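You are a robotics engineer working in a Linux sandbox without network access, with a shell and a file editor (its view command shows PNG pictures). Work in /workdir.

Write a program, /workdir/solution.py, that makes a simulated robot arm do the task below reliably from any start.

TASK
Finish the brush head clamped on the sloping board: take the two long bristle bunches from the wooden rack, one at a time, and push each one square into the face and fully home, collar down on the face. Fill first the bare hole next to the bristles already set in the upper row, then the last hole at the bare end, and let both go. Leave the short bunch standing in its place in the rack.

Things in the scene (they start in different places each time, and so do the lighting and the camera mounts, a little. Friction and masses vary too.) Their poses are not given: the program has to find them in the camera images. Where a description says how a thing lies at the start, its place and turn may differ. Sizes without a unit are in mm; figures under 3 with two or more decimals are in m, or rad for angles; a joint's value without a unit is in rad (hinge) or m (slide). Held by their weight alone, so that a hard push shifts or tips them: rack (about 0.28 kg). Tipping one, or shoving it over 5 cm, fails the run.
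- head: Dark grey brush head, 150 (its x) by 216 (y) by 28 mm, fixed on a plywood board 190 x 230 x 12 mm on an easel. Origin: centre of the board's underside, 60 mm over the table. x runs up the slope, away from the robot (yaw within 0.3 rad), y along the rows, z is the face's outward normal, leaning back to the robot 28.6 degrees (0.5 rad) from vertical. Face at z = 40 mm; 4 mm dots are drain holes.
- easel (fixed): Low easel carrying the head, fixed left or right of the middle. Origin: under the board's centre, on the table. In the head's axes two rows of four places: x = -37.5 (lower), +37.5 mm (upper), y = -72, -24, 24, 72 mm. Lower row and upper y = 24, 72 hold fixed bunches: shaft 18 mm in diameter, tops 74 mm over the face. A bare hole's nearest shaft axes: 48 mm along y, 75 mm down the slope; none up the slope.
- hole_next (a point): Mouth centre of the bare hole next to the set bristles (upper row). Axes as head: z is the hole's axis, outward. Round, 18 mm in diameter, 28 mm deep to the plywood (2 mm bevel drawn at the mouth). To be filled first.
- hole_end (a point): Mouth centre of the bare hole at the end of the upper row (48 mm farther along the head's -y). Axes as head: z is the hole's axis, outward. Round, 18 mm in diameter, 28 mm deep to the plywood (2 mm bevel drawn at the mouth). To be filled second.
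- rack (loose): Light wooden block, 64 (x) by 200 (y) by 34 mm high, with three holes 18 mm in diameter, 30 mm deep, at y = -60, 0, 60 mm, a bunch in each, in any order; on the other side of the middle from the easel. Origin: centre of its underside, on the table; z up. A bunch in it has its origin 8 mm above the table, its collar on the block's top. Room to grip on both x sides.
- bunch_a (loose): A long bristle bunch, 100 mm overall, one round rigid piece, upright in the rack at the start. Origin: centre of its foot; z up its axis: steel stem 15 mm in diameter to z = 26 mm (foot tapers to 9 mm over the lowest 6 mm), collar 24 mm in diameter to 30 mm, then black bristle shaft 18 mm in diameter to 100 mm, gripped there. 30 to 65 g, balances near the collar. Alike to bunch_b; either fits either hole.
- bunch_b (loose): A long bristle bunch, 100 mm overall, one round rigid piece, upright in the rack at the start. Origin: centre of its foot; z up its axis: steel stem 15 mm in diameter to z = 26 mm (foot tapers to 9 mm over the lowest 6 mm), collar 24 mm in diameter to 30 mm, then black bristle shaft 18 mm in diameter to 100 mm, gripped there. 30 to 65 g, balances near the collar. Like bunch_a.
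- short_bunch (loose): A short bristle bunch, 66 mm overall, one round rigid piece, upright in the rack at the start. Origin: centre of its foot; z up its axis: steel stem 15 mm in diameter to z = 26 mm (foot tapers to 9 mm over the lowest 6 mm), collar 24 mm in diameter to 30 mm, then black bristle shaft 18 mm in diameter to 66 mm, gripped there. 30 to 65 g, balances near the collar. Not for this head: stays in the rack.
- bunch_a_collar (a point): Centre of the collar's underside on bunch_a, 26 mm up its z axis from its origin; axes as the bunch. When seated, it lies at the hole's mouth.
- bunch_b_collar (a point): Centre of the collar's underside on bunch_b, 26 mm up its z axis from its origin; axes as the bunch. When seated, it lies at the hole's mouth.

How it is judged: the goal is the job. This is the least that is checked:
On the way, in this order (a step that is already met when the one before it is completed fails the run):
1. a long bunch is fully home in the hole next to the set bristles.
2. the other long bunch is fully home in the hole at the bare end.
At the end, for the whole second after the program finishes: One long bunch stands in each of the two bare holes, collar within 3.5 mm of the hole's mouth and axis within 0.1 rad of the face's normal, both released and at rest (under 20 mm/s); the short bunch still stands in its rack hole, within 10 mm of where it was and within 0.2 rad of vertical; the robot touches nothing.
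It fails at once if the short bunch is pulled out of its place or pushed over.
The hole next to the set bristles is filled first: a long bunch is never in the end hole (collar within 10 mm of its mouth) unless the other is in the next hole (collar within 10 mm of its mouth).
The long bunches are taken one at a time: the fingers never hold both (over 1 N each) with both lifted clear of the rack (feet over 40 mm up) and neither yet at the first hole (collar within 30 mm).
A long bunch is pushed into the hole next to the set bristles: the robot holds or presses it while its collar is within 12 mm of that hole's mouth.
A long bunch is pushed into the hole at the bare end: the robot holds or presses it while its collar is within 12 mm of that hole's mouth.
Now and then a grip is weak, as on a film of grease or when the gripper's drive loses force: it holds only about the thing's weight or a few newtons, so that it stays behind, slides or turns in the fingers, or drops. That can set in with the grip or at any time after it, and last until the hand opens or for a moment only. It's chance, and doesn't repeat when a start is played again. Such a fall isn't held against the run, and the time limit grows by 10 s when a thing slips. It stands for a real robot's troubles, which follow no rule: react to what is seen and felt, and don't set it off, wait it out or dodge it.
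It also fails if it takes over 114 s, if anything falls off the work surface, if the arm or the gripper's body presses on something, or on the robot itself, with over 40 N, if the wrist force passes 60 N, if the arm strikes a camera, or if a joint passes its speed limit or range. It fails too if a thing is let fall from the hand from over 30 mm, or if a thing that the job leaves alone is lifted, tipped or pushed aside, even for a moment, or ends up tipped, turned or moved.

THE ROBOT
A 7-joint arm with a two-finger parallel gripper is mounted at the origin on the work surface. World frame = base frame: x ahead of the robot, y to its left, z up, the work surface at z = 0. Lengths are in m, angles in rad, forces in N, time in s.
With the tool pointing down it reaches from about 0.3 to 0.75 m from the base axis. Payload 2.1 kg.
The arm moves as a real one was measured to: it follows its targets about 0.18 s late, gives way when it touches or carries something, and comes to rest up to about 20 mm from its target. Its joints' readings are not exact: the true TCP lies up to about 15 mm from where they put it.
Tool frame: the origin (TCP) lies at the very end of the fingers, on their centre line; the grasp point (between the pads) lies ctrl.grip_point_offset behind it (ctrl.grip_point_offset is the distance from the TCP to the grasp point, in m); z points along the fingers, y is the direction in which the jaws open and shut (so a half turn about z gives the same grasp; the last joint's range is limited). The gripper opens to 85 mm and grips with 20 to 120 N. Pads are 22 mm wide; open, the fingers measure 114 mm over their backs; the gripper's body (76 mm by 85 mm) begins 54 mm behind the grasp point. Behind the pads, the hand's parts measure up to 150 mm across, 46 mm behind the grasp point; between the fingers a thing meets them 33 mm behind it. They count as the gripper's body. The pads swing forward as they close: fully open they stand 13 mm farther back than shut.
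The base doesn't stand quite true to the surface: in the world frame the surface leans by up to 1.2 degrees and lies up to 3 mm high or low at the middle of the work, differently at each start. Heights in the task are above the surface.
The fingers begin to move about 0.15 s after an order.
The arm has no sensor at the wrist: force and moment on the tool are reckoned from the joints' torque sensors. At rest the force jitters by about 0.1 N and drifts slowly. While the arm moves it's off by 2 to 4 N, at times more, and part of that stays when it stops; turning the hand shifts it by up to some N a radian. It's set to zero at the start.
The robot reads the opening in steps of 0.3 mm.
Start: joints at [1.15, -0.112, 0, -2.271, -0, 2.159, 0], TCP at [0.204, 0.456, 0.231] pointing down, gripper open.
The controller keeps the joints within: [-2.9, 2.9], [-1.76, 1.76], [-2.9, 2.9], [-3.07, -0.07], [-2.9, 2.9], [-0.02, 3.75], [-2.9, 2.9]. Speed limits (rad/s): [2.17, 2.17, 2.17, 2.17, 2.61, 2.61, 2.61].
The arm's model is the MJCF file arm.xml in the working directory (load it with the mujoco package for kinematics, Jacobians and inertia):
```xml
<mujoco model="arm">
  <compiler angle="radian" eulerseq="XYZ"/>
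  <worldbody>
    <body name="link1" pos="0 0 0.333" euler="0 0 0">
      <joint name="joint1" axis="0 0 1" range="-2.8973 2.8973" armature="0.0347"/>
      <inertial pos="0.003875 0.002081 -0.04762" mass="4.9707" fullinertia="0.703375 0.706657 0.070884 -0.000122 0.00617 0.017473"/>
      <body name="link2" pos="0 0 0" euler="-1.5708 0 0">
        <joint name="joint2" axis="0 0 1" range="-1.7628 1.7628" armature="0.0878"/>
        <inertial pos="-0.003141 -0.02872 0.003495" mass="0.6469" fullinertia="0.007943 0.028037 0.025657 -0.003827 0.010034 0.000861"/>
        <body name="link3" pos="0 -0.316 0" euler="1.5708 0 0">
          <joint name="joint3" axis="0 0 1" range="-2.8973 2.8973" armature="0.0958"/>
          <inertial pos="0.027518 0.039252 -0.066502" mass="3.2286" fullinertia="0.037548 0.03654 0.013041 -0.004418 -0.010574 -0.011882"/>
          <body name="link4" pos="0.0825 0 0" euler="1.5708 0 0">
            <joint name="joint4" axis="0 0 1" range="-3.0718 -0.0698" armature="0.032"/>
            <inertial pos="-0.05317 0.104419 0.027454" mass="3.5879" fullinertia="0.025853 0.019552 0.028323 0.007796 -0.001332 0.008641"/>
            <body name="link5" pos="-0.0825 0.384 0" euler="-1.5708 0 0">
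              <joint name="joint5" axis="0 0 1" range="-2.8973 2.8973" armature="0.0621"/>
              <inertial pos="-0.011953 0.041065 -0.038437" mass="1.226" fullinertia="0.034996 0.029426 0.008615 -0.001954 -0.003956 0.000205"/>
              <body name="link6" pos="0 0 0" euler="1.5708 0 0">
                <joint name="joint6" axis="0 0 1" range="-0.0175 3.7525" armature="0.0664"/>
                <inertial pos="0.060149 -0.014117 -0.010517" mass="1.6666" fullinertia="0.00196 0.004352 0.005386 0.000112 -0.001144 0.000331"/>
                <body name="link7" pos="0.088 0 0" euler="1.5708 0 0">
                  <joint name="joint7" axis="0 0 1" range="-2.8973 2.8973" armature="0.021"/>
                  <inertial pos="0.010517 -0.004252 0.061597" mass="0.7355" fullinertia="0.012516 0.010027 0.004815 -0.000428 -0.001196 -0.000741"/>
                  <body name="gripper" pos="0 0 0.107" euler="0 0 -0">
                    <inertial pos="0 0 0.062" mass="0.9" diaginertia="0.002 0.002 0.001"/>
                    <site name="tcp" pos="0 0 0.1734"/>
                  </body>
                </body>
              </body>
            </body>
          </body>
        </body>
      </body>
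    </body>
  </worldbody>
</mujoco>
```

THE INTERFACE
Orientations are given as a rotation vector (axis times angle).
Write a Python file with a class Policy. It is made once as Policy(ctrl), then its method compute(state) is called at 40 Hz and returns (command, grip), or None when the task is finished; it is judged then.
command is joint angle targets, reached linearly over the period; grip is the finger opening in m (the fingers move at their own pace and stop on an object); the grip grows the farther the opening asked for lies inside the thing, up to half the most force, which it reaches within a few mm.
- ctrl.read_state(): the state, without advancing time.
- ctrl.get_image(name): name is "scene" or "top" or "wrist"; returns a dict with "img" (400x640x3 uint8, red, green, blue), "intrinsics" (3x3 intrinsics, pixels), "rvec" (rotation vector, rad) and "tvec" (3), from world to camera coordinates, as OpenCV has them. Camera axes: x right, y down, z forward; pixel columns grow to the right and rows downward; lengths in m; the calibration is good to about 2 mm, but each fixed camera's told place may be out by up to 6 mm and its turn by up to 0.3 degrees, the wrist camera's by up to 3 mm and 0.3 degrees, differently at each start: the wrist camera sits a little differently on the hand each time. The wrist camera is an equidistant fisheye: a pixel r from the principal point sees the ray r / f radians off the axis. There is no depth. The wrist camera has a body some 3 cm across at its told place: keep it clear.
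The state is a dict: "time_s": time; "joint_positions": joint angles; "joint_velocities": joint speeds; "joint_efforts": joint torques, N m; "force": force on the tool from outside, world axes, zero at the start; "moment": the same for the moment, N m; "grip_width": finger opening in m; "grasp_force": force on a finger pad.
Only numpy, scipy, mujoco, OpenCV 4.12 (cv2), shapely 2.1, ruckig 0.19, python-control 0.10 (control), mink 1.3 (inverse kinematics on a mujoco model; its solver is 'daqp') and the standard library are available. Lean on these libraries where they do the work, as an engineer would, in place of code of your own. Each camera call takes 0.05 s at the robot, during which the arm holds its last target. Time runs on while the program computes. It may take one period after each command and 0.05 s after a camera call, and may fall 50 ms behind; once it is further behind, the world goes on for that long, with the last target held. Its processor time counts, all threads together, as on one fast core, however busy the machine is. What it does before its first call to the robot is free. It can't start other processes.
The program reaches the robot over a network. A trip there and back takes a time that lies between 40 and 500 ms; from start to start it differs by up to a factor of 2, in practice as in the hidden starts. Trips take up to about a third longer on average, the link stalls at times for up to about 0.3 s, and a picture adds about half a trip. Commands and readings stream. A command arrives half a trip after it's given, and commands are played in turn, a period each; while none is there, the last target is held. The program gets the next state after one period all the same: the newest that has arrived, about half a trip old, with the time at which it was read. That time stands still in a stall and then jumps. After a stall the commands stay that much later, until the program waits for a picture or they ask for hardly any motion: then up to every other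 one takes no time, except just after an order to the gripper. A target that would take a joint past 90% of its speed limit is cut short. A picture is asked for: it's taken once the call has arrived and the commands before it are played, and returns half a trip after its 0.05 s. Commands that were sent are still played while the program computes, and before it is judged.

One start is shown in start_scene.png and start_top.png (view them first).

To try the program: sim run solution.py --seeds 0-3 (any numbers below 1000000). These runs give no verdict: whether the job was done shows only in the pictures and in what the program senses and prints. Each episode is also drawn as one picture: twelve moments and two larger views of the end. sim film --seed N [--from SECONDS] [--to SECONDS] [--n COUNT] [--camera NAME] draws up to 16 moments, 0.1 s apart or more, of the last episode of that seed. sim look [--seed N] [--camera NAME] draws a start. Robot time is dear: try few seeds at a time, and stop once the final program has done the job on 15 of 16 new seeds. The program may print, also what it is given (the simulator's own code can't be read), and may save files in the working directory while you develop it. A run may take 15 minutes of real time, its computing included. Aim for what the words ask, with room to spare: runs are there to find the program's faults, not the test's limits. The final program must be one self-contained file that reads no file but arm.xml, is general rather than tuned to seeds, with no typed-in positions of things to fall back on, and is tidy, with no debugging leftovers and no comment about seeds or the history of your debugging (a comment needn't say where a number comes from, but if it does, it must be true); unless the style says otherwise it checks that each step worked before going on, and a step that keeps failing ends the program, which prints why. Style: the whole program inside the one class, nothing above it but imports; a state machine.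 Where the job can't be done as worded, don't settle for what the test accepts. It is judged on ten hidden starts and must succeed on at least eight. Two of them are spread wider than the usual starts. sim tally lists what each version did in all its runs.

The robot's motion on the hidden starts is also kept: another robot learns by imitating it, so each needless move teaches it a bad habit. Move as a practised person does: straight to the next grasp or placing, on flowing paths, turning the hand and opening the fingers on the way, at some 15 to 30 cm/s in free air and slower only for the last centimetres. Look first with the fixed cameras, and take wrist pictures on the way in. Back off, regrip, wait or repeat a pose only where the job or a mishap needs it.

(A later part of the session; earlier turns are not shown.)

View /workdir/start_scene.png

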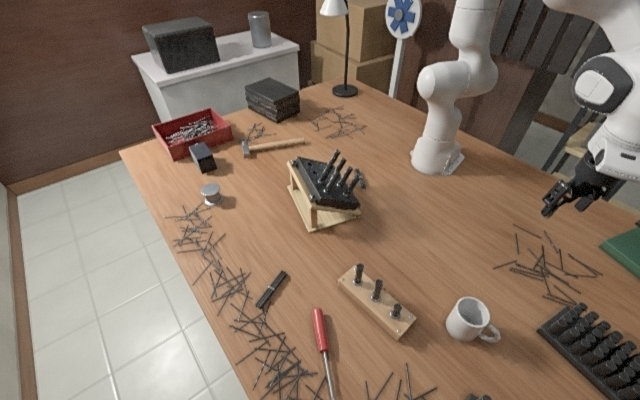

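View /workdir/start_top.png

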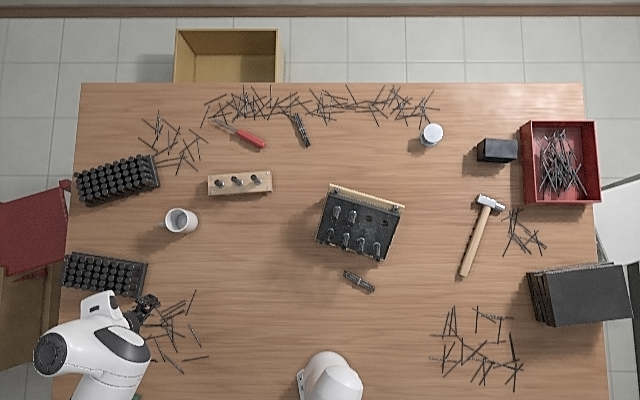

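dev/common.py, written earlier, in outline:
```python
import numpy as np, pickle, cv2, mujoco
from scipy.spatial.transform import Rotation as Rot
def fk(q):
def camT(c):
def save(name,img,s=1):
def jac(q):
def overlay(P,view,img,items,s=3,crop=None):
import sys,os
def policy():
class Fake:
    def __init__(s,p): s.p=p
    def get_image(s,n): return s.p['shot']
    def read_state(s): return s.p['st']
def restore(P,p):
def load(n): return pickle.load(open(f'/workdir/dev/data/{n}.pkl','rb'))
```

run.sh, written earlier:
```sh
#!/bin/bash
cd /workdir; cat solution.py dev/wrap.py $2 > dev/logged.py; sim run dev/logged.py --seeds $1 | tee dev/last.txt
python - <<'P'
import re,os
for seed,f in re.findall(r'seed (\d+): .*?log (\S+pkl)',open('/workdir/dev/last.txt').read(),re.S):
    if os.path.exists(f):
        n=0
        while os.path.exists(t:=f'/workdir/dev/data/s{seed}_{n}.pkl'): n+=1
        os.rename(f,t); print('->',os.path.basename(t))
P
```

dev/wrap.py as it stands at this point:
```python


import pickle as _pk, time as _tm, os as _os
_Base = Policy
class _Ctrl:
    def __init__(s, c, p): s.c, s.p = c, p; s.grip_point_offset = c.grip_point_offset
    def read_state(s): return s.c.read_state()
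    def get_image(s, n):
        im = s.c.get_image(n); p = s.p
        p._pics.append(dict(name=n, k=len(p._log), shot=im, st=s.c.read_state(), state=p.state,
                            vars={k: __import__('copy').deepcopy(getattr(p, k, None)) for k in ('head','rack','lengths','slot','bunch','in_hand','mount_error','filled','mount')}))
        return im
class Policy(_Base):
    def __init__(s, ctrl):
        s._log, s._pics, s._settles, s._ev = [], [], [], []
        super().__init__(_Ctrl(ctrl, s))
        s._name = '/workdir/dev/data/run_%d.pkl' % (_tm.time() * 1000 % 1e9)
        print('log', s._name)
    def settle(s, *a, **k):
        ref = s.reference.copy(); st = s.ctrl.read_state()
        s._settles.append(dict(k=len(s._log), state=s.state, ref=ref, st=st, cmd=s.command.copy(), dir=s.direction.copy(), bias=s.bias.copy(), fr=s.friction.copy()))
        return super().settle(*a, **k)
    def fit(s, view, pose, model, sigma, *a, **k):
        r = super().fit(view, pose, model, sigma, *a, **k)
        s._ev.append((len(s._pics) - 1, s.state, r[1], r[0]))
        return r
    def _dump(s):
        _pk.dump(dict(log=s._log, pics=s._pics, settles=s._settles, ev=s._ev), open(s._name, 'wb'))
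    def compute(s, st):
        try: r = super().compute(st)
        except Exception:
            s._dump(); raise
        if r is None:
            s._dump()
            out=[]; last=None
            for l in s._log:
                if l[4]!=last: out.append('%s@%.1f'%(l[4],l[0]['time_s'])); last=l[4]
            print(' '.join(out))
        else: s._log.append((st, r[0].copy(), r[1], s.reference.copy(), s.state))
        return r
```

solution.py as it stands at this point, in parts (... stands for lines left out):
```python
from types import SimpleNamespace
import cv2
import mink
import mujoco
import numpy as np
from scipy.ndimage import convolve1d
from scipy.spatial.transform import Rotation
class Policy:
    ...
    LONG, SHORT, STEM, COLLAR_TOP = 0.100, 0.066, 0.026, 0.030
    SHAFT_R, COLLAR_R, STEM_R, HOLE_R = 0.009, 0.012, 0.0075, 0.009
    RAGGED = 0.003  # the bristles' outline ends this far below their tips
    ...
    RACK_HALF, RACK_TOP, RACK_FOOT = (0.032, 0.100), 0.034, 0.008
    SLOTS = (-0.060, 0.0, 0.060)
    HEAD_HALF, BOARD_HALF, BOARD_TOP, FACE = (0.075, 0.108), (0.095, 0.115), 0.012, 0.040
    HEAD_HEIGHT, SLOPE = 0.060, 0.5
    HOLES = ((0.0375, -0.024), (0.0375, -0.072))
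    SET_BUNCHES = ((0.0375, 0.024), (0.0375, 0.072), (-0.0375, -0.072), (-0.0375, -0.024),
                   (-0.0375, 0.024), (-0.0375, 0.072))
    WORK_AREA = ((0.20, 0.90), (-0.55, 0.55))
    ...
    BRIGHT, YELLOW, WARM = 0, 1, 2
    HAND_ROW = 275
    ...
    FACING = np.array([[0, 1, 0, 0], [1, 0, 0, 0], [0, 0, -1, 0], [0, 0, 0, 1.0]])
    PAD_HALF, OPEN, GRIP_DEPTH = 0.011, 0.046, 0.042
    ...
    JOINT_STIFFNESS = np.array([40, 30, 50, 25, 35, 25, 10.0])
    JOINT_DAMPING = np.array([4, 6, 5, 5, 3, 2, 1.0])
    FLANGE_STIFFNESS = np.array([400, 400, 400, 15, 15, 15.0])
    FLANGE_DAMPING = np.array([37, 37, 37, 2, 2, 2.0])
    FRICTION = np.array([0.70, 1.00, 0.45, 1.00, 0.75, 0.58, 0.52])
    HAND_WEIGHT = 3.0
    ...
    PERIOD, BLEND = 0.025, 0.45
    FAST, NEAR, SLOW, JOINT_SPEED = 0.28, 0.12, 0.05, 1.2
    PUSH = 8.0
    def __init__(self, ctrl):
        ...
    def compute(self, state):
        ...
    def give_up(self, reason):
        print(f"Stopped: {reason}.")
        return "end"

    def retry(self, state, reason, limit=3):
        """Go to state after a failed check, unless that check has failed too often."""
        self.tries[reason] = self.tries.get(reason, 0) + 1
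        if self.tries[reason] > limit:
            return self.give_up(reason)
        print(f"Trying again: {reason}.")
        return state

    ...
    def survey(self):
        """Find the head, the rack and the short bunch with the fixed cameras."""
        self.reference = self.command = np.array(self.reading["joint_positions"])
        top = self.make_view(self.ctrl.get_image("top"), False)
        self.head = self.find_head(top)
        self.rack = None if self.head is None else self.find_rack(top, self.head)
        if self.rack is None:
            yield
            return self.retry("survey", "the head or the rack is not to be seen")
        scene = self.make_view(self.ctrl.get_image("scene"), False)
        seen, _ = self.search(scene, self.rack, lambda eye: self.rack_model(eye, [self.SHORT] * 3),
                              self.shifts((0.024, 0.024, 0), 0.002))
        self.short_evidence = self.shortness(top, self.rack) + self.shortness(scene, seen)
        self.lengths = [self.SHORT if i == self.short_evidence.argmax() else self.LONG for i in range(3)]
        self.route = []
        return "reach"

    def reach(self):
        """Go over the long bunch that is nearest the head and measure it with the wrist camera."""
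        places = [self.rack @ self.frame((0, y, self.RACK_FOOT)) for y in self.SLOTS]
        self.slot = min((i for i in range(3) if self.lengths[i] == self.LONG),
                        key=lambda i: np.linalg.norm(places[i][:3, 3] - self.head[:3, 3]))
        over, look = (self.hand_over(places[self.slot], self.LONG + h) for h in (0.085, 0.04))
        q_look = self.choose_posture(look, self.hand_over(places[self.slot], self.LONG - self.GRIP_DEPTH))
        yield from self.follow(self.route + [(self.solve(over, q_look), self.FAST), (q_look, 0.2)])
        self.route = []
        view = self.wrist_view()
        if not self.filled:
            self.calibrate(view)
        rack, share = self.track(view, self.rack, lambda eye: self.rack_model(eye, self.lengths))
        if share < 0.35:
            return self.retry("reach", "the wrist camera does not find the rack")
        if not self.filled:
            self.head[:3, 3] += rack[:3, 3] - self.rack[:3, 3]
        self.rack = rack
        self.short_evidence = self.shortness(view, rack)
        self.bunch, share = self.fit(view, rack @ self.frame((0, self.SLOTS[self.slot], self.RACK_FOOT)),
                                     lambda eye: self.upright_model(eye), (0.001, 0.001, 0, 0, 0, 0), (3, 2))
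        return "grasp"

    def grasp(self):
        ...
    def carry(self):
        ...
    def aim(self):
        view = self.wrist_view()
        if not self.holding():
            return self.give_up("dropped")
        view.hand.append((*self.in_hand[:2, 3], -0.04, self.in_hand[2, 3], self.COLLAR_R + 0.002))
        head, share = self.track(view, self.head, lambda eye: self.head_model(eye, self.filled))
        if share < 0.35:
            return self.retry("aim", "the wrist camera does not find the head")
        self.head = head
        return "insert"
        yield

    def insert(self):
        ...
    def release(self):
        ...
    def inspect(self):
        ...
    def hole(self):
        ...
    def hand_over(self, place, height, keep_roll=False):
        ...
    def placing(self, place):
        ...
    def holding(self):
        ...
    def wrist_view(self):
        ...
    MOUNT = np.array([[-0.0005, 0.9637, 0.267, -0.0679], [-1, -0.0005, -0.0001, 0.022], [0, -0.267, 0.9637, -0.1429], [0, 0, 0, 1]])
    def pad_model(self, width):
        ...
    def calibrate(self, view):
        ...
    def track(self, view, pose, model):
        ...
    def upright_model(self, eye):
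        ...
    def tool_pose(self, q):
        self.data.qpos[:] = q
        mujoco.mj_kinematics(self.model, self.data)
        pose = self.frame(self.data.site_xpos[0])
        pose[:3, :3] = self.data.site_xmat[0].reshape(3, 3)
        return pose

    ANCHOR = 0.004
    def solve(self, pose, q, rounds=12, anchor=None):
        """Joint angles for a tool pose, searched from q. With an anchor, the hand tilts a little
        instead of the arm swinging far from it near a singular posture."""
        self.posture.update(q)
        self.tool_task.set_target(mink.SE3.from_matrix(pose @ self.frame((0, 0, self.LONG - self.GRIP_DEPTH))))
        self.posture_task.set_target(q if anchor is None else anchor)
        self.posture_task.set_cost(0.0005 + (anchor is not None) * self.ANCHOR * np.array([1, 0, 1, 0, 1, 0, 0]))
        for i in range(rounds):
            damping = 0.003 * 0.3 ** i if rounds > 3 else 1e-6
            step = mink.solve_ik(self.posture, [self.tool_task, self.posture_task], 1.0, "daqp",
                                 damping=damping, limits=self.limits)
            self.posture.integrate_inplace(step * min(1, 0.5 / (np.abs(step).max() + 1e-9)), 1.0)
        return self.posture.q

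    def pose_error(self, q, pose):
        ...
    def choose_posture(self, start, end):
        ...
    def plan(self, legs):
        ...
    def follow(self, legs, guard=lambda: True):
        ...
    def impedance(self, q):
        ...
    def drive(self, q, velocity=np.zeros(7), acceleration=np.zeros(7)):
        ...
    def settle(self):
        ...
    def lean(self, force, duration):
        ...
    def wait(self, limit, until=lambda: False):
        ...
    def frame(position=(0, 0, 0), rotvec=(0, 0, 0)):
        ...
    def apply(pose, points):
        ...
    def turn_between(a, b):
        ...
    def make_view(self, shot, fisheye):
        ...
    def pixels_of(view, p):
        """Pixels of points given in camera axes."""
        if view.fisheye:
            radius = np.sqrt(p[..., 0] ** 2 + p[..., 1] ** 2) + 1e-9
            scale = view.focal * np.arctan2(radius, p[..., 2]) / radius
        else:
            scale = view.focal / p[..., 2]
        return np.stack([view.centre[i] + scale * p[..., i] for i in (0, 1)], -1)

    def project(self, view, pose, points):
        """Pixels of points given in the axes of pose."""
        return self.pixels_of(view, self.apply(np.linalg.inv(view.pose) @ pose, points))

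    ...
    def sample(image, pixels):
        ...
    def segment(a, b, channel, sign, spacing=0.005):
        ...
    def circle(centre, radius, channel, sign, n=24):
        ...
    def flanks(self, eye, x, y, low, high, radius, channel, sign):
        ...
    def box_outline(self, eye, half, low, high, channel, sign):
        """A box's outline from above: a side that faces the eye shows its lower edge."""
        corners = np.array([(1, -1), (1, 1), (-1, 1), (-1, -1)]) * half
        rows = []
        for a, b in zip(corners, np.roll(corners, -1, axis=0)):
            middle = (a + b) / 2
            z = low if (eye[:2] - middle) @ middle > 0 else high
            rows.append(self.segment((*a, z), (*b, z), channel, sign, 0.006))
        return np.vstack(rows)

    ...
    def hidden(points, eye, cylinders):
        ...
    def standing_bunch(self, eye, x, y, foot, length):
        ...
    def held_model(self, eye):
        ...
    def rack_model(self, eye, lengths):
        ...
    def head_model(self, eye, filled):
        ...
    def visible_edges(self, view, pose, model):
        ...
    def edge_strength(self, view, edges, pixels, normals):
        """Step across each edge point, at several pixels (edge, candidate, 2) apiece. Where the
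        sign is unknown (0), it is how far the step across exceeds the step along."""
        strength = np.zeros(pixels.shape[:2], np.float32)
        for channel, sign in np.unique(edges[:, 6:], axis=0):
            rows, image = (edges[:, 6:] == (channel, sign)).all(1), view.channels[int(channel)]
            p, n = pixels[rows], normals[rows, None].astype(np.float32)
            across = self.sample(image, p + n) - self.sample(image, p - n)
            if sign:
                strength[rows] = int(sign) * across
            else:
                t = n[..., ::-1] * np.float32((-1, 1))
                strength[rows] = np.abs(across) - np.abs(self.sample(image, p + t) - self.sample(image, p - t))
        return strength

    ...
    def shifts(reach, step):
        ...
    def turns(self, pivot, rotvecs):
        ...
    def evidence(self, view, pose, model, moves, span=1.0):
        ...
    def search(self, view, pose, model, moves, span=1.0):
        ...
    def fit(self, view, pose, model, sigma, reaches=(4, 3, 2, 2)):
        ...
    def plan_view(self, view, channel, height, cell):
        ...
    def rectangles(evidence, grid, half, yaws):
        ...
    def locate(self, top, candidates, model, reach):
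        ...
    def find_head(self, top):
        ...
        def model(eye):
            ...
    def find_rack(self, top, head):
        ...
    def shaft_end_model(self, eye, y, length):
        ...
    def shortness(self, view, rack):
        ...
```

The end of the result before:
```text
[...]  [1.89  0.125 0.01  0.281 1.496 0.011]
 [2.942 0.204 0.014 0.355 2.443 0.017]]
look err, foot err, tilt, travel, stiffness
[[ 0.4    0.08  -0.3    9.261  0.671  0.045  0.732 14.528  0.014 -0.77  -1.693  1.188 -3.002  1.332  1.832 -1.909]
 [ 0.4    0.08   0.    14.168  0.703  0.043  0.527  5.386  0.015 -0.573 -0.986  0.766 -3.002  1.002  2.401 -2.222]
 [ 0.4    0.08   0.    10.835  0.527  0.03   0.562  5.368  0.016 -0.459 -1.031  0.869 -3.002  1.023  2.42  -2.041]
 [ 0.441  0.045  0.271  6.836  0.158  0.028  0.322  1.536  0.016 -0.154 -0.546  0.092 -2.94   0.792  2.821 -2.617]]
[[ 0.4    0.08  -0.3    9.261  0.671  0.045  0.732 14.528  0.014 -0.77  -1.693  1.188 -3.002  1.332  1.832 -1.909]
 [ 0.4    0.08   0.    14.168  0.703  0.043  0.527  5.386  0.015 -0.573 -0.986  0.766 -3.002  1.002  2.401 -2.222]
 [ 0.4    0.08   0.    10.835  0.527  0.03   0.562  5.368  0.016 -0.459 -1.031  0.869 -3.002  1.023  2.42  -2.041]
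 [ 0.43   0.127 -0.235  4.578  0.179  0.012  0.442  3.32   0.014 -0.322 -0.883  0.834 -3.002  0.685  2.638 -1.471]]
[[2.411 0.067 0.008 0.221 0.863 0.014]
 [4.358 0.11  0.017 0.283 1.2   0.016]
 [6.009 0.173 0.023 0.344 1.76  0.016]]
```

```bash
cd /workdir; sed -i 's/ANCHOR = 0.004/ANCHOR = 0.008/' solution.py; cat > dev/droptest.py <<'E'

_B2 = Policy
class Policy(_B2):
    def carry(s):
        s.n = getattr(s, 'n', 0) + 1
        mode = int(abs(s.head[0, 3]) * 1e5) % 2
        g = super().carry(); total = 0
        try:
            while True:
                next(g); total += 1
                T = np.linalg.inv(s.hole()) @ s.tool_pose(s.reference)
                if s.n == 1 and np.linalg.norm(T[:2, 3]) < (0.07, 0.17)[mode]: s.opening = 0.0185
                yield
        except StopIteration: pass
        if s.n == 2:
            yield from s.wait(.3); s.opening = 0.0185
        yield from s.wait(1.2)
        s.ctrl.get_image('wrist')
        if s.n == 1:
            s.opening = s.OPEN; s.route = [(s.frame((0, 0, .04)) @ s.tool_pose(s.reference), .2)]
            return 'reach'
        q = s.reference.copy(); q[0] = np.sign(s.rack[1, 3]) * 1.0
        yield from s.follow([(s.frame((0, 0, .04)) @ s.tool_pose(s.reference), .2), (q, .4)])
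        s.ctrl.get_image('top'); s.ctrl.get_image('scene')
        return 'end'
E
dev/run.sh 7-10 dev/droptest.py; cd dev; cat > a.py <<'E'
from common import *
rows=[]
for n in range(7,11):
    try: d=load(f's{n}_0')
    except Exception as e: print(e); continue
    w=[p['shot']['img'] for p in d['pics'] if p['state']=='carry']
    rows.append(np.hstack([w[0][:,100:540],w[1][:,100:540],cv2.resize(w[2][100:300,150:490],None,fx=2,fy=2,interpolation=cv2.INTER_CUBIC),cv2.resize(w[3][130:400,200:500],(444,400))]))
save('m',np.vstack(rows))
E
python a.py
```

View /workdir/dev/m.png

```text
seed 7: ran (27.51 s, 0.08 s of it while the program computed)
  peaks (forces smoothed over 0.04 s; joint_speed as a share of its limit): {'wrist_N': 2.47, 'joint_speed': 0.45}
  printed:
    log /workdir/dev/data/run_217141311.pkl
    reach@0.0 grasp@4.7 carry@7.2 reach@11.4 grasp@14.7 carry@17.3
seed 8: ran (28.34 s, 0.11 s of it while the program computed)
  peaks (forces smoothed over 0.04 s; joint_speed as a share of its limit): {'wrist_N': 2.74, 'joint_speed': 0.46}
  printed:
    log /workdir/dev/data/run_217141328.pkl
    reach@0.0 grasp@4.0 carry@6.9 reach@11.0 grasp@14.3 carry@17.1
seed 9: ran (24.94 s, 0.08 s of it while the program computed)
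  peaks (forces smoothed over 0.04 s; joint_speed as a share of its limit): {'wrist_N': 3.23, 'joint_speed': 0.39}
  printed:
    log /workdir/dev/data/run_217141307.pkl
    reach@0.0 grasp@3.9 carry@6.2 reach@10.1 grasp@12.5 carry@15.0
seed 10: ran (25.66 s, 0.1 s of it while the program computed)
  peaks (forces smoothed over 0.04 s; joint_speed as a share of its limit): {'wrist_N': 2.62, 'joint_speed': 0.39}
  printed:
    log /workdir/dev/data/run_217141556.pkl
    reach@0.0 grasp@2.8 carry@5.2 reach@9.6 grasp@12.6 carry@15.1
seed 7 drawn, picture: /workdir/pics/film_14_7.png
seed 8 drawn, picture: /workdir/pics/film_14_8.png
seed 9 drawn, picture: /workdir/pics/film_14_9.png
seed 10 drawn, picture: /workdir/pics/film_14_10.png
4 run
-> s7_0.pkl
-> s8_0.pkl
-> s9_0.pkl
-> s10_0.pkl
```

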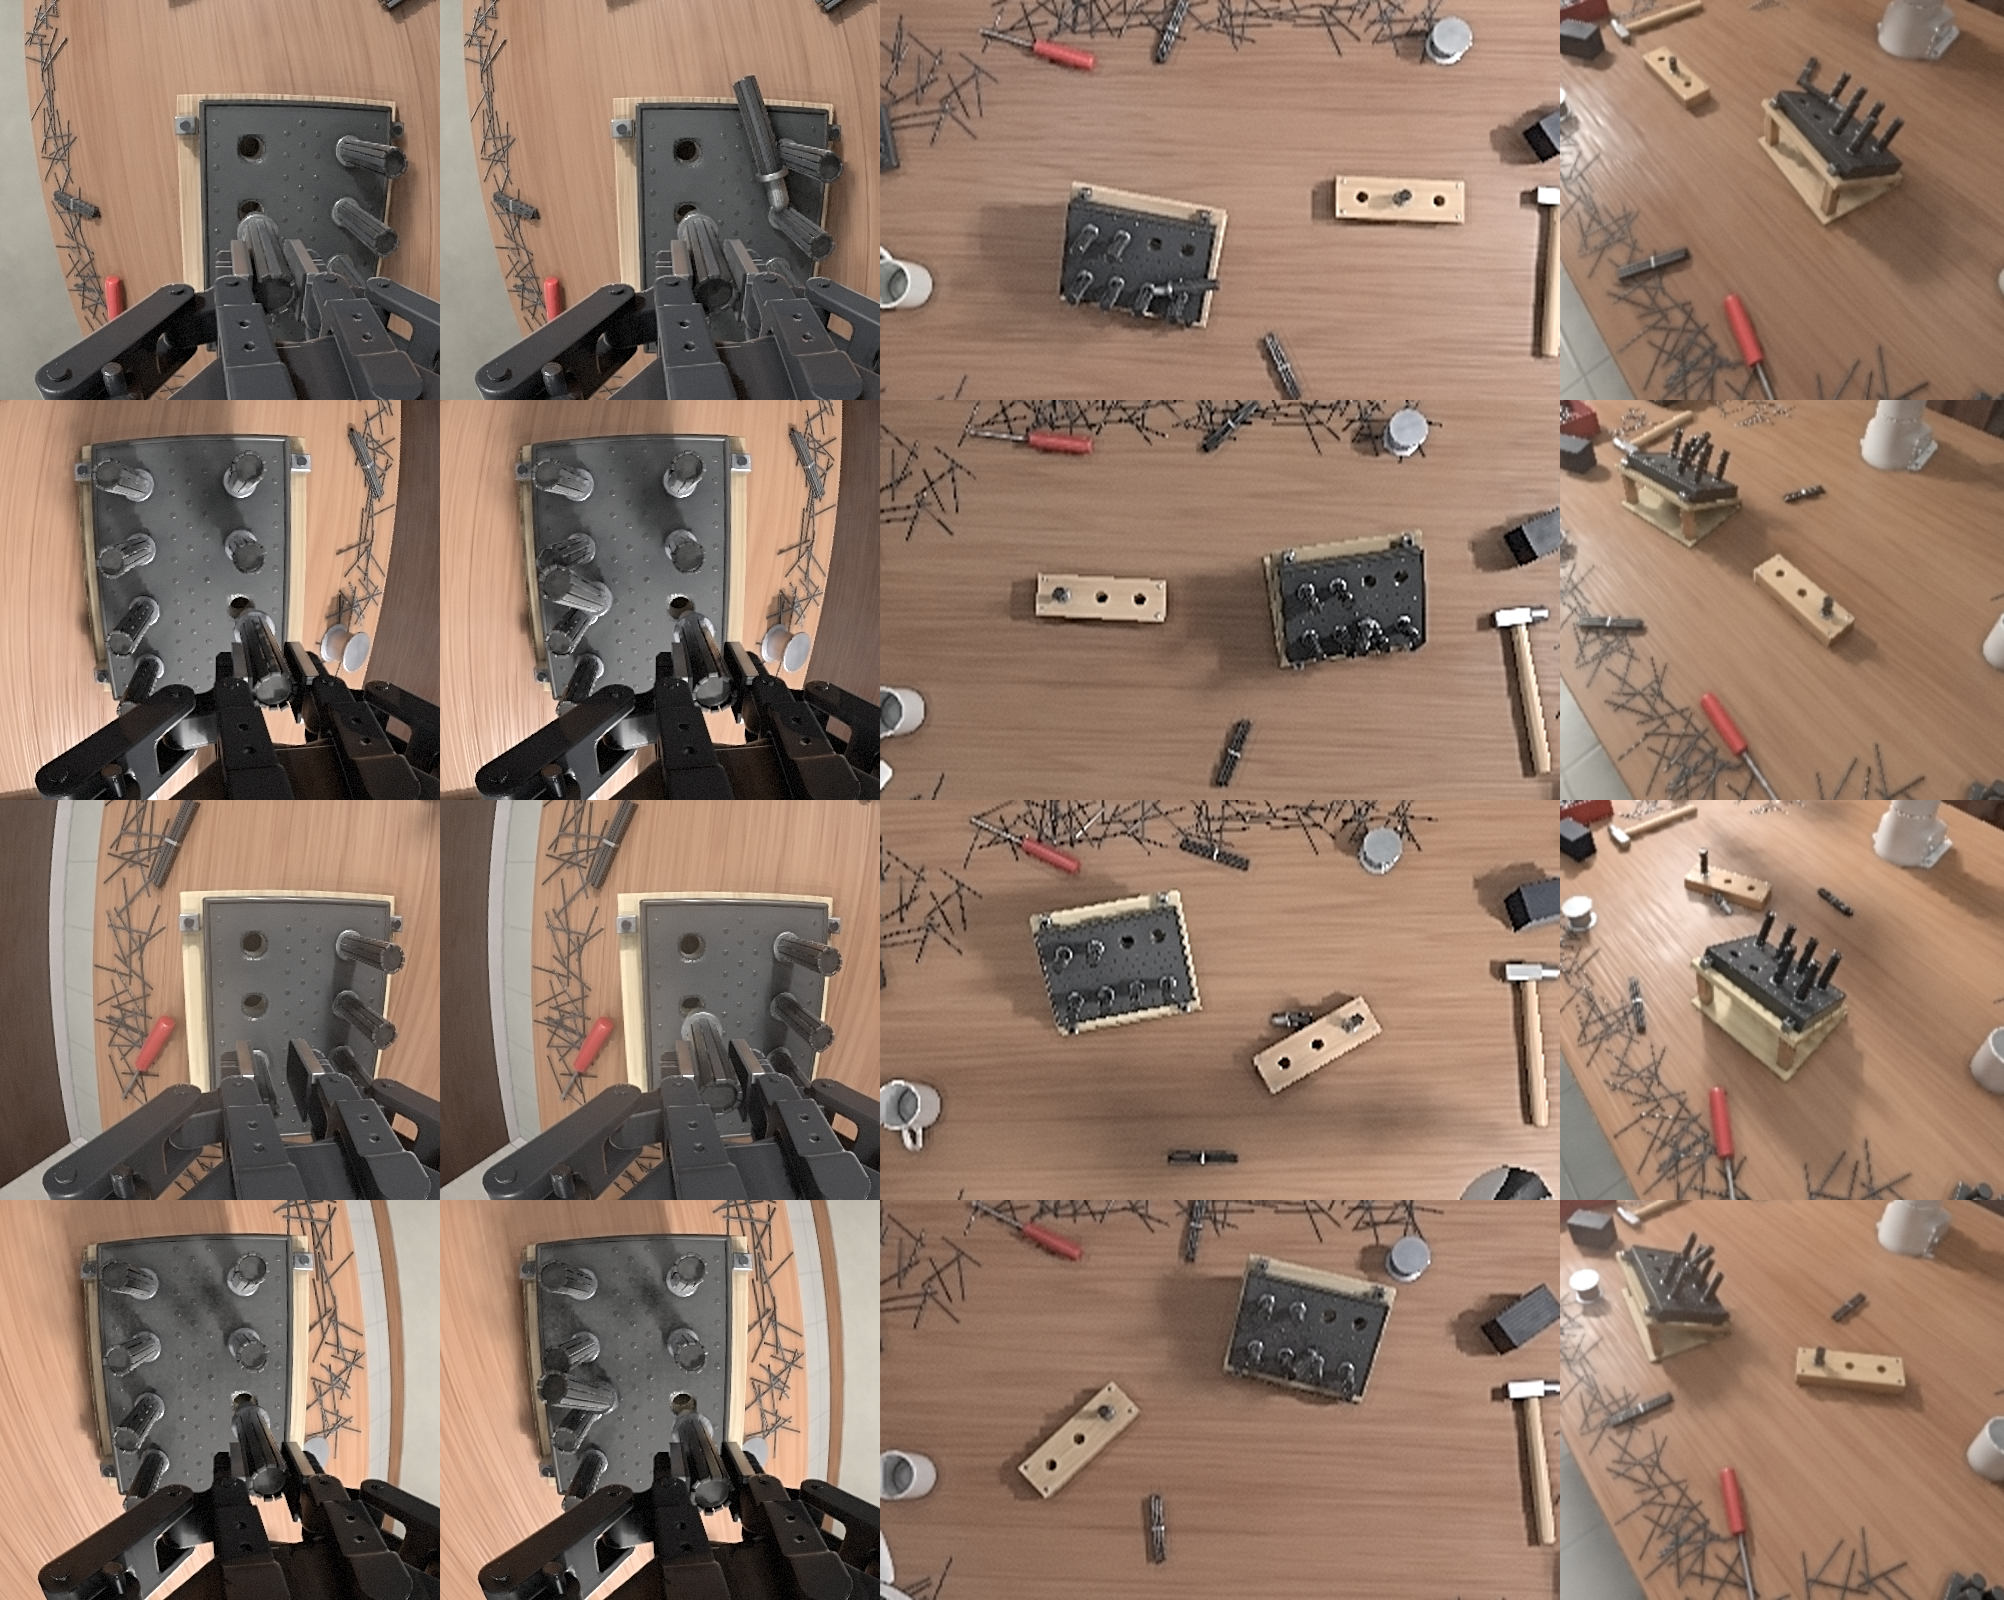

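```bash
cd /workdir/dev; cat > a.py <<'E'
from common import *
P=policy(); np.set_printoptions(precision=2)
for n in range(11):
    d=load(f's{n}_0'); E=[]
    for p in d['pics']:
        if p['name']=='wrist':
            e=np.linalg.inv(fk(p['st']['joint_positions']))@camT(p['shot'])@np.linalg.inv(P.MOUNT); E.append(np.linalg.norm(e[:3,3])*1e3)
    log=d['log']; t=np.array([l[0]['time_s'] for l in log]); g=np.array([l[0]['grasp_force'] for l in log]); w=np.array([l[0]['grip_width'] for l in log])
    ch=[(round(t[i],2),round(g[i],1),round(w[i]*1e3,1),log[i][4]) for i in range(1,len(t)) if abs(g[i]-g[i-1])>4] 
    print(n,np.array(E)); 
    if n in(1,3): print(ch)
d=load('s9_0'); w=[p['shot']['img'] for p in d['pics'] if p['state']=='carry']; r=[p['shot']['img'] for p in d['pics'] if p['state']=='reach']
save('m',np.hstack([cv2.resize(w[2][180:260,300:420],None,fx=7.5,fy=7.5,interpolation=cv2.INTER_CUBIC),cv2.resize(r[-1],None,fx=1.5,fy=1.5)]))
E
python a.py
```

View /workdir/dev/m.png

```text
0 [0.06 0.17 0.08 0.04 0.69 0.06 1.33]
1 [0.11 0.09 0.06 0.11 0.1  0.05 1.48]
[(np.float64(6.75), np.float64(58.5), np.float64(16.5), 'carry'), (np.float64(7.02), np.float64(24.0), np.float64(17.3), 'carry'), (np.float64(7.04), np.float64(14.0), np.float64(17.6), 'carry'), (np.float64(12.91), np.float64(58.7), np.float64(16.5), 'release'), (np.float64(13.37), np.float64(3.0), np.float64(17.9), 'reach'), (np.float64(18.4), np.float64(58.4), np.float64(16.5), 'carry'), (np.float64(25.11), np.float64(3.9), np.float64(17.9), 'inspect')]
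2 [0.06 0.04 0.08 1.14 0.11 0.07 0.31]
3 [0.11 0.1  0.17 0.11 0.18 0.05 0.04]
[(np.float64(7.18), np.float64(59.1), np.float64(16.5), 'carry'), (np.float64(7.47), np.float64(11.6), np.float64(17.6), 'carry'), (np.float64(13.6), np.float64(58.2), np.float64(16.8), 'release'), (np.float64(14.04), np.float64(0.0), np.float64(19.1), 'reach'), (np.float64(19.76), np.float64(59.3), np.float64(16.5), 'carry'), (np.float64(25.71), np.float64(63.1), np.float64(16.5), 'insert'), (np.float64(27.07), np.float64(0.0), np.float64(19.1), 'inspect')]
4 [0.59 0.29 0.08 0.1  0.08 0.06 1.49]
5 [0.12 0.1  0.06 0.55 0.13 0.06 0.13]
6 [0.07 0.03 0.06 0.12 0.04 0.07 0.32]
7 [0.13 0.06 0.15 0.06]
8 [0.06 0.05 0.06 0.06]
9 [0.11 0.06 0.36 0.05]
10 [0.11 0.05 0.18 0.06]
```

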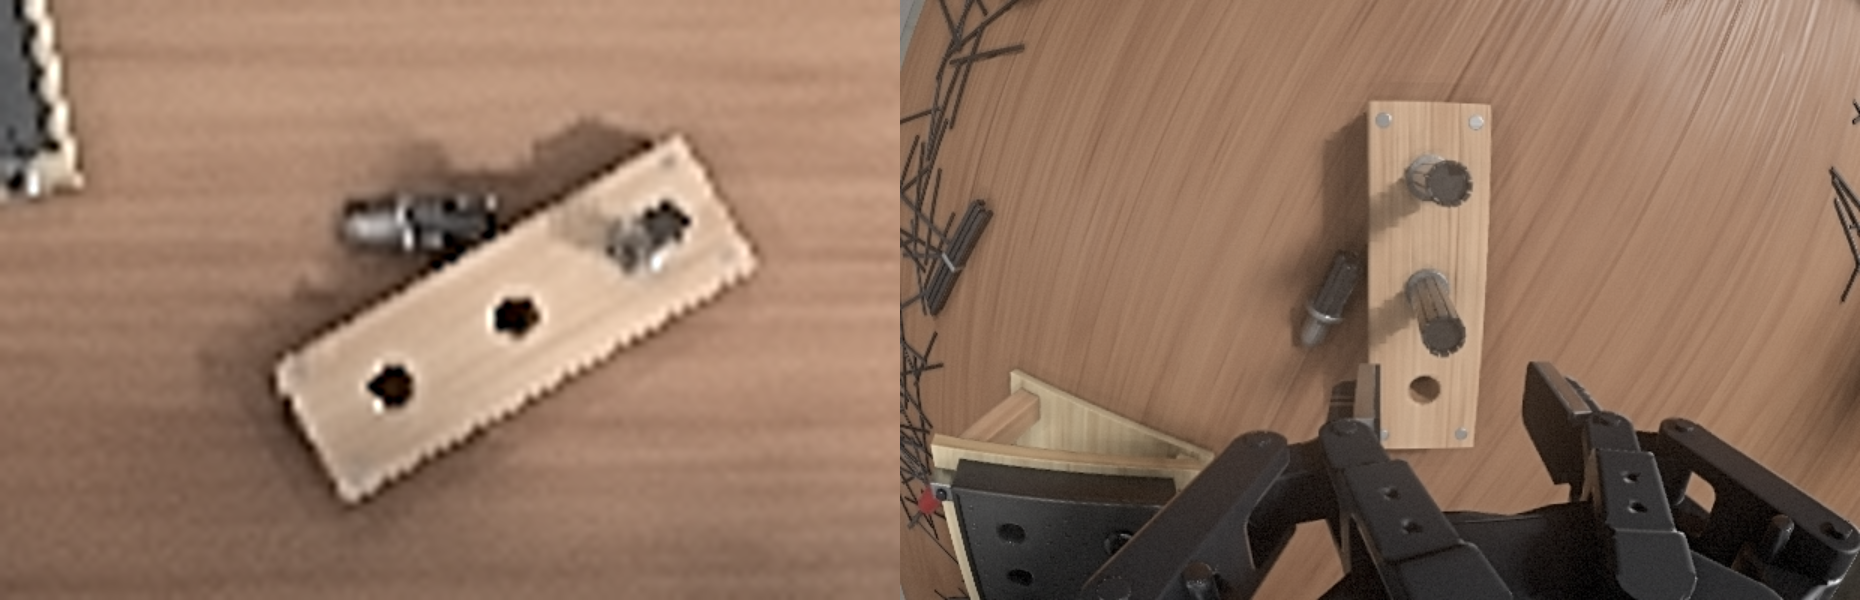

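```bash
cd /workdir/dev; cat > cls.py <<'E'
from common import *
P=policy(); np.set_printoptions(precision=2)
outs=[]
for n in range(11):
    d=load(f's{n}_0'); pt,ps,pw=d['pics'][:3]
    top=P.make_view(pt['shot'],False); h=P.find_head(top); r=P.find_rack(top,h); sc=P.make_view(ps['shot'],False)
    m=lambda eye:P.rack_model(eye,[.066]*3)
    seen,s=P.search(sc,r,m,P.shifts((.024,.024,0),.002))
    restore(P,pw); v=P.wrist_view(); x,sh=P.track(v,r,lambda e:P.rack_model(e,P.lengths))
    print(n,P.lengths.index(.066),P.shortness(top,r),P.shortness(sc,seen),round(s,2),(seen-r)[:2,3]*1e3,P.shortness(v,x),round(sh,2))
    c=P.project(sc,seen,np.array([0,0,.05])).astype(int)
    outs.append(overlay(P,sc,ps['shot']['img'],[(seen,m,(0,255,0))],4,(c[1]-50,c[1]+50,c[0]-55,c[0]+55)))
outs.append(outs[0]*0)
save('m',np.vstack([np.hstack(outs[i*4:i*4+4]) for i in range(3)]))
E
python cls.py
```

View /workdir/dev/m.png

```text
0 0 [ 0.22 -0.22 -0.32] [ 0.7  -0.09  0.13] 0.51 [-14.02  -9.56] [ 0.   -0.33 -0.53] 0.79
1 2 [-0.21 -0.16  0.  ] [-0.07  0.1   0.74] 0.63 [ 7.19 -5.32] [-0.23 -0.64  0.  ] 0.83
2 2 [-0.05 -0.33  0.57] [0.06 0.   0.91] 0.62 [-11.45  -2.22] [-0.31 -0.5   0.83] 0.81
3 1 [-0.23  0.41 -0.02] [ 0.1   1.13 -0.  ] 0.53 [ 6.2  19.12] [-0.4   0.23 -0.44] 0.65
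4 0 [ 0.03 -0.05 -0.31] [0.65 0.05 0.05] 0.45 [-2.44 -3.74] [ 0.   -0.32 -0.58] 0.88
5 1 [0. 0. 0.] [0.46 0.16 0.3 ] 0.42 [ 3.8  -1.25] [-0.43  0.22 -0.6 ] 0.8
6 2 [ 0.   -0.15  0.47] [-0.06 -0.08  0.8 ] 0.58 [3.83 1.15] [-0.3  -0.53  0.84] 0.82
7 1 [-0.28  0.4  -0.16] [ 0.35  0.58 -0.12] 0.49 [ 0.22 10.  ] [-0.38  0.35 -0.47] 0.82
8 2 [-0.01 -0.11  0.25] [0.14 0.02 0.7 ] 0.6 [4.04 1.91] [-0.35 -0.53  0.79] 0.85
9 0 [-0.08  0.    0.  ] [0.77 0.43 0.63] 0.49 [-8.12  2.47] [-0.31 -0.43  0.73] 0.7
10 0 [ 0.03 -0.08 -0.17] [ 0.85 -0.05 -0.03] 0.58 [-2.83  0.01] [ 0.   -0.27 -0.67] 0.89
```

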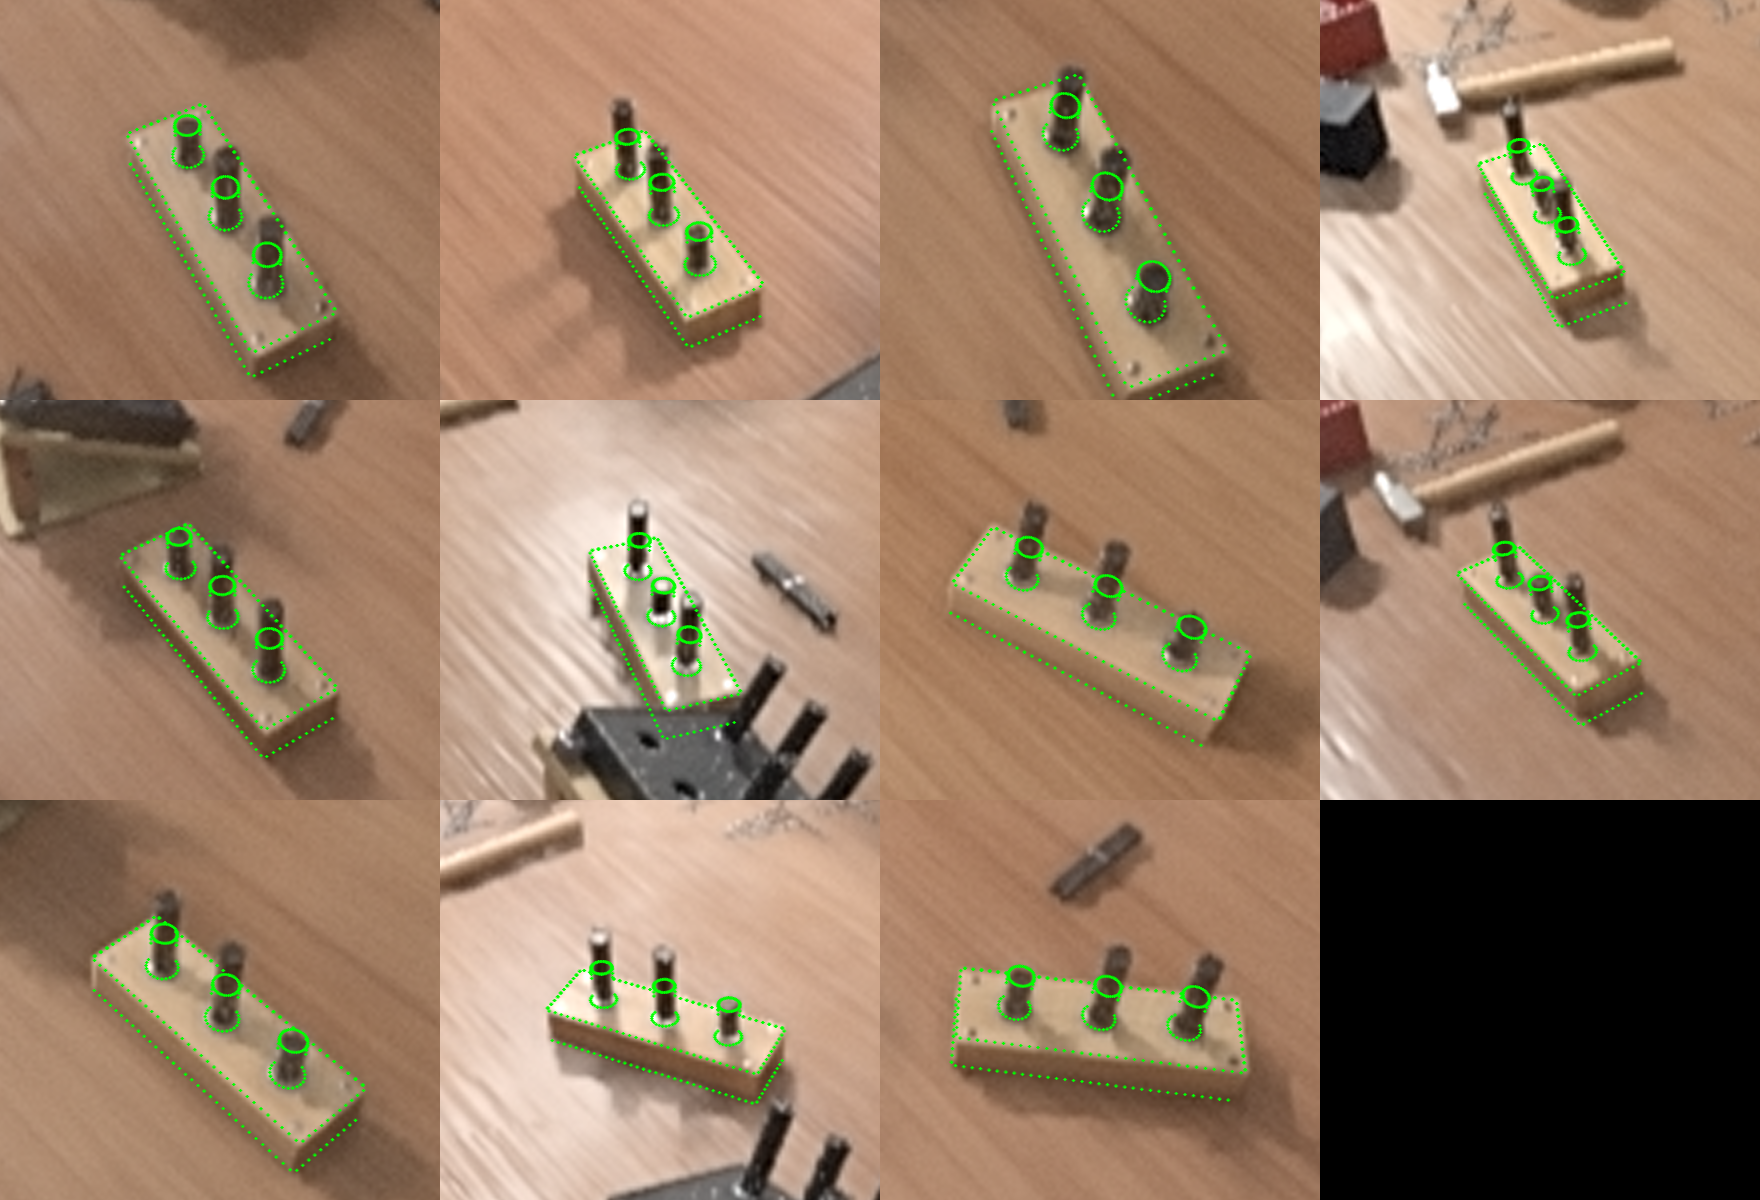

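```bash
cd /workdir; cp solution.py dev/v1.py; cat > solution.py <<'E'
from types import SimpleNamespace

import cv2
import mink
import mujoco
import numpy as np
from scipy.ndimage import convolve1d
from scipy.spatial.transform import Rotation


class Policy:
    """Sets the two long bristle bunches from the rack into the brush head.

    A state machine. Each state is a generator that yields once per control period and returns
    the name of the next state:

        survey -> reach -> grasp -> carry -> aim -> insert -> release -> (reach ...) -> inspect

    A bunch that leaves the fingers leads to recover, and from there to reach (it is back in the
    rack), inspect (it may be in the hole) or seek -> fetch -> grasp (it lies on the table).

    Things are found by fitting their edges to the pictures. Whatever the hand touches is measured
    with the wrist camera first, so that the errors of the joint readings cancel. Poses are 4 x 4
    matrices, lengths are in m.
    """

    # Bunch, along its axis from the foot.
    LONG, SHORT, STEM, COLLAR_TOP = 0.100, 0.066, 0.026, 0.030
    SHAFT_R, COLLAR_R, STEM_R = 0.009, 0.012, 0.0075
    # Rack and head, in their own axes.
    RACK_HALF, RACK_TOP, RACK_FOOT, SLOTS = (0.032, 0.100), 0.034, 0.008, (-0.060, 0.0, 0.060)
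    HEAD_HALF, BOARD_HALF, BOARD_TOP, FACE = (0.075, 0.108), (0.095, 0.115), 0.012, 0.040
    HEAD_HEIGHT, SLOPE, HOLE_R = 0.060, 0.5, 0.009
    HOLES = ((0.0375, -0.024), (0.0375, -0.072))
    SET_BUNCHES = ((0.0375, 0.024), (0.0375, 0.072), (-0.0375, -0.072), (-0.0375, -0.024),
                   (-0.0375, 0.024), (-0.0375, 0.072))
    WORK_AREA = ((0.20, 0.90), (-0.55, 0.55))
    # Picture channels, and the row below which the hand fills the wrist picture.
    BRIGHT, YELLOW, WARM = 0, 1, 2
    HAND_ROW = 275
    # Hand: openings, how far the fingers reach down a shaft, and the least force of a sound grip.
    OPEN, LET_GO, GRIP_DEPTH, FIRM = 0.046, 0.032, 0.042, 20.0
    PAD_HALF, CAMERA_AT = 0.011, (-0.068, 0.022, -0.143)
    # Arm: gains of its impedance control (in the joints and at the flange), joint friction, and
    # the steady torques and the weight at the hand (N) that it does not make up for by itself.
    JOINT_STIFFNESS = np.array([40, 30, 50, 25, 35, 25, 10.0])
    JOINT_DAMPING = np.array([4, 6, 5, 5, 3, 2, 1.0])
    FLANGE_STIFFNESS = np.array([400, 400, 400, 15, 15, 15.0])
    FLANGE_DAMPING = np.array([37, 37, 37, 2, 2, 2.0])
    FRICTION = np.array([0.69, 0.95, 0.52, 0.95, 0.80, 0.50, 0.48])
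    STEADY_TORQUE = np.array([-0.27, 0, -0.25, 0.05, 0.03, 0, 0])
    HAND_WEIGHT = 3.0
    # Motion: times in s, tool speeds in m/s, joint speed in rad/s.
    PERIOD, BLEND = 0.025, 0.45
    FAST, NEAR, SLOW, JOINT_SPEED = 0.28, 0.12, 0.045, 1.2
    STAND_OFF, OVERTRAVEL, BLOCKED_FORCE = 0.045, 0.006, 18.0

    def __init__(self, ctrl):
        self.ctrl = ctrl
        spec = mujoco.MjSpec.from_file("arm.xml")
        spec.body("gripper").add_site(name="foot", pos=spec.site("tcp").pos + (0, 0, self.LONG - self.GRIP_DEPTH))
        self.model = spec.compile()
        self.model.jnt_range[:] += (0.07, -0.07)
        self.data = mujoco.MjData(self.model)
        self.posture = mink.Configuration(self.model)
        self.limits = [mink.ConfigurationLimit(self.model)]
        self.foot_task = mink.FrameTask("foot", "site", 1.0, (0.05, 0.05, 0.01))
        self.posture_task = mink.PostureTask(self.model, 1.0)

        self.states = {state.__name__: state for state in (
            self.survey, self.reach, self.grasp, self.carry, self.aim, self.insert, self.release,
            self.inspect, self.recover, self.seek, self.fetch)}
        self.state, self.steps, self.tries = "survey", None, {}

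        self.reading = None             # newest state of the robot
        self.reference = None           # joint angles where the arm is meant to be
        self.command, self.opening = None, self.OPEN
        self.bias = self.STEADY_TORQUE.copy()
        self.direction = np.zeros(7)    # the way each joint last moved, against its friction
        self.way_out = []               # legs that clear the hand before its next journey
        self.home = self.first_top = self.mount = None
        self.mount_error = np.eye(4)

        self.head = self.rack = self.bunch = None
        self.head_measured = False      # by the wrist camera
        self.top_error = np.eye(4)      # takes a pose from the top camera to the wrist camera's
        self.lengths = self.slot = None
        self.roll = 0.0                 # turn of the hand about an upright bunch
        self.in_hand = None             # the bunch in tool axes
        self.filled, self.pushed, self.sure = 0, False, False

    def compute(self, state):
        self.reading = state
        while self.state != "end":
            self.steps = self.steps or self.states[self.state]()
            try:
                next(self.steps)
                return self.command, self.opening
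            except StopIteration as finished:
                self.state, self.steps = finished.value, None
        return None

    def give_up(self, reason):
        print(f"Stopped: {reason}.")
        return "end"

    def retry(self, state, reason):
        """Go to state after a failed check, unless that check keeps failing."""
        self.tries[reason] = self.tries.get(reason, 0) + 1
        if self.tries[reason] > 3:
            return self.give_up(reason)
        print(f"Trying again: {reason}.")
        return state

    # ---------------------------------------------------------------- states of the job

    def survey(self):
        """Find the head, the rack and the short bunch with the fixed cameras."""
        self.home = self.reference = self.command = np.array(self.reading["joint_positions"])
        top = self.first_top = self.fixed_view("top")
        self.head = self.find_head(top)
        self.rack = None if self.head is None else self.find_rack(top, self.head)
        if self.rack is None:
            yield
            return self.retry("survey", "the top camera does not find the head and the rack")
        scene = self.fixed_view("scene")
        rack, _ = self.search(scene, self.rack, lambda eye: self.rack_model(eye, [self.SHORT] * 3),
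                              self.shifts((0.028, 0.028, 0), 0.002))
        self.mark_short(np.argmax([self.shortness(top, self.rack, y) - 3 * self.tallness(scene, rack, y)
                                   for y in self.SLOTS]))
        # Jaws across the rows, and the camera on the rack's side: joint 7 then stays mid-range.
        self.roll = np.pi / 2 * np.sign(self.rack[1, 3] - self.head[1, 3])
        return "reach"

    def reach(self):
        """Go over the long bunch that is nearest the head, and measure it."""
        self.slot = min((i for i in range(3) if self.lengths[i] == self.LONG),
                        key=lambda i: np.linalg.norm((self.in_slot(i) - self.head)[:3, 3]))
        self.in_hand, self.opening = self.grip(), self.opening if self.way_out else self.OPEN
        grip = self.holding_at(self.in_slot(self.slot), self.roll)
        yield from self.travel(self.choose_posture(self.backed(grip, self.GRIP_DEPTH + 0.04), grip)[1], self.OPEN)

        first = self.mount is None
        view = self.wrist_view()
        if first:
            self.calibrate(view)
        rack, share = self.track(view, self.rack, lambda eye: self.rack_model(eye, self.lengths), 0.02)
        if share < 0.35:
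            return self.retry("reach", "the wrist camera does not find the rack")
        if first:
            self.top_error = self.frame(rack[:3, 3] - self.rack[:3, 3])
            self.head = self.top_error @ self.head
        self.rack = rack
        if self.shortness(view, rack, self.SLOTS[self.slot]) > 0.25 and None not in self.lengths:
            self.mark_short(self.slot)
            return self.retry("reach", "the bunch under the hand is the short one")
        self.bunch, evidence = self.find_in_rack(view)
        if evidence < 0.35:
            self.lengths[self.slot] = None
            return self.retry("seek", "the bunch is not in its place in the rack")
        return "grasp"

    def grasp(self):
        """Take the measured bunch in the way that in_hand says."""
        self.settle()
        grip = self.placing(self.bunch)
        yield from self.follow([(self.backed(grip, self.GRIP_DEPTH + 0.005), self.NEAR), (grip, self.NEAR)], closing=0.0)
        yield from self.wait(2.0, lambda: self.reading["grasp_force"] > self.FIRM)
        if not (self.holding() and self.reading["grasp_force"] > self.FIRM):
            self.opening = self.OPEN
            yield from self.wait(0.3)
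            if self.holding():
                yield from self.wait(1.5, lambda: not self.holding())
                self.way_out = [(self.backed(grip, self.GRIP_DEPTH + 0.03), self.NEAR)]
            return self.retry("recover", "the fingers did not get a firm grip")
        held = np.linalg.inv(self.tool_pose(self.reading["joint_positions"])) @ self.bunch
        self.in_hand = self.frame(held[:3, 3] * (1, 0, 1), (0, np.arctan2(held[0, 2], held[2, 2]), 0))
        self.lengths[self.slot] = None
        return "insert" if self.off_axis(self.hole(), self.bunch) < 0.005 else "carry"

    def carry(self):
        """Lift the bunch clear and take it to just before its hole."""
        plan = self.plan_insertion(self.in_hand)
        if plan is None:
            return self.give_up("the arm cannot bring the bunch to the hole")
        tool, up = self.tool_pose(self.reference), self.rack[:3, 2]
        self.way_out = [(self.frame(0.03 * up) @ tool, self.NEAR), (self.frame(0.09 * up) @ tool, self.FAST)]
        return "aim" if (yield from self.travel(plan)) else self.retry("recover", "the bunch slipped out")

    def aim(self):
        """Measure the hole, and whether the bunch has moved in the fingers."""
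        view = self.wrist_view()
        if not self.holding():
            return self.retry("recover", "the bunch slipped out")
        self.check_in_hand(view)
        if not self.measure_head(view):
            yield from self.follow([(self.frame(0.01 * self.head[:3, 2]) @ self.tool_pose(self.reference), self.NEAR)])
            return self.retry("aim", "the wrist camera does not find the head")
        self.settle()
        return "insert"

    def insert(self):
        """Push the bunch home: the target runs on past the seat, and the soft arm presses."""
        missed = "the bunch did not enter the hole"
        hole, axis = self.hole(), self.head[:3, 2]
        # The place of the foot is least certain along the pads, so further tries vary that.
        sideways = np.cross(self.tool_pose(self.reference)[:3, 1], axis) * (0, 0.004, -0.004, 0)[self.tries.get(missed, 0)]

        def foot_at(height):
            return self.placing(self.frame(sideways + height * axis) @ hole)

        legs = [(foot_at(0.012), 0.08)] if self.collar_height() > self.STEM else []
        free_force = np.array(self.reading["force"])

        def resistance():
            return (self.reading["force"] - free_force) @ axis

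        if not (yield from self.follow(legs + [(foot_at(-self.STEM - self.OVERTRAVEL), self.SLOW)],
                                       lambda: self.holding() and resistance() < self.BLOCKED_FORCE)):
            self.relax()
            yield
        view = self.wrist_view()
        if not self.holding():
            return self.retry("recover", "the bunch slipped out")
        moved = self.check_in_hand(view)
        height = self.collar_height()
        if height > 0.016 or self.off_axis(hole, view.tool @ self.in_hand @ self.frame((0, 0, self.STEM))) > 0.008:
            self.relax()
            back = self.frame((self.STAND_OFF + self.STEM - height) * axis) @ self.tool_pose(self.reference)
            yield from self.follow([(back, self.NEAR)])
            return self.retry("aim", missed)
        self.pushed = height < 0.010
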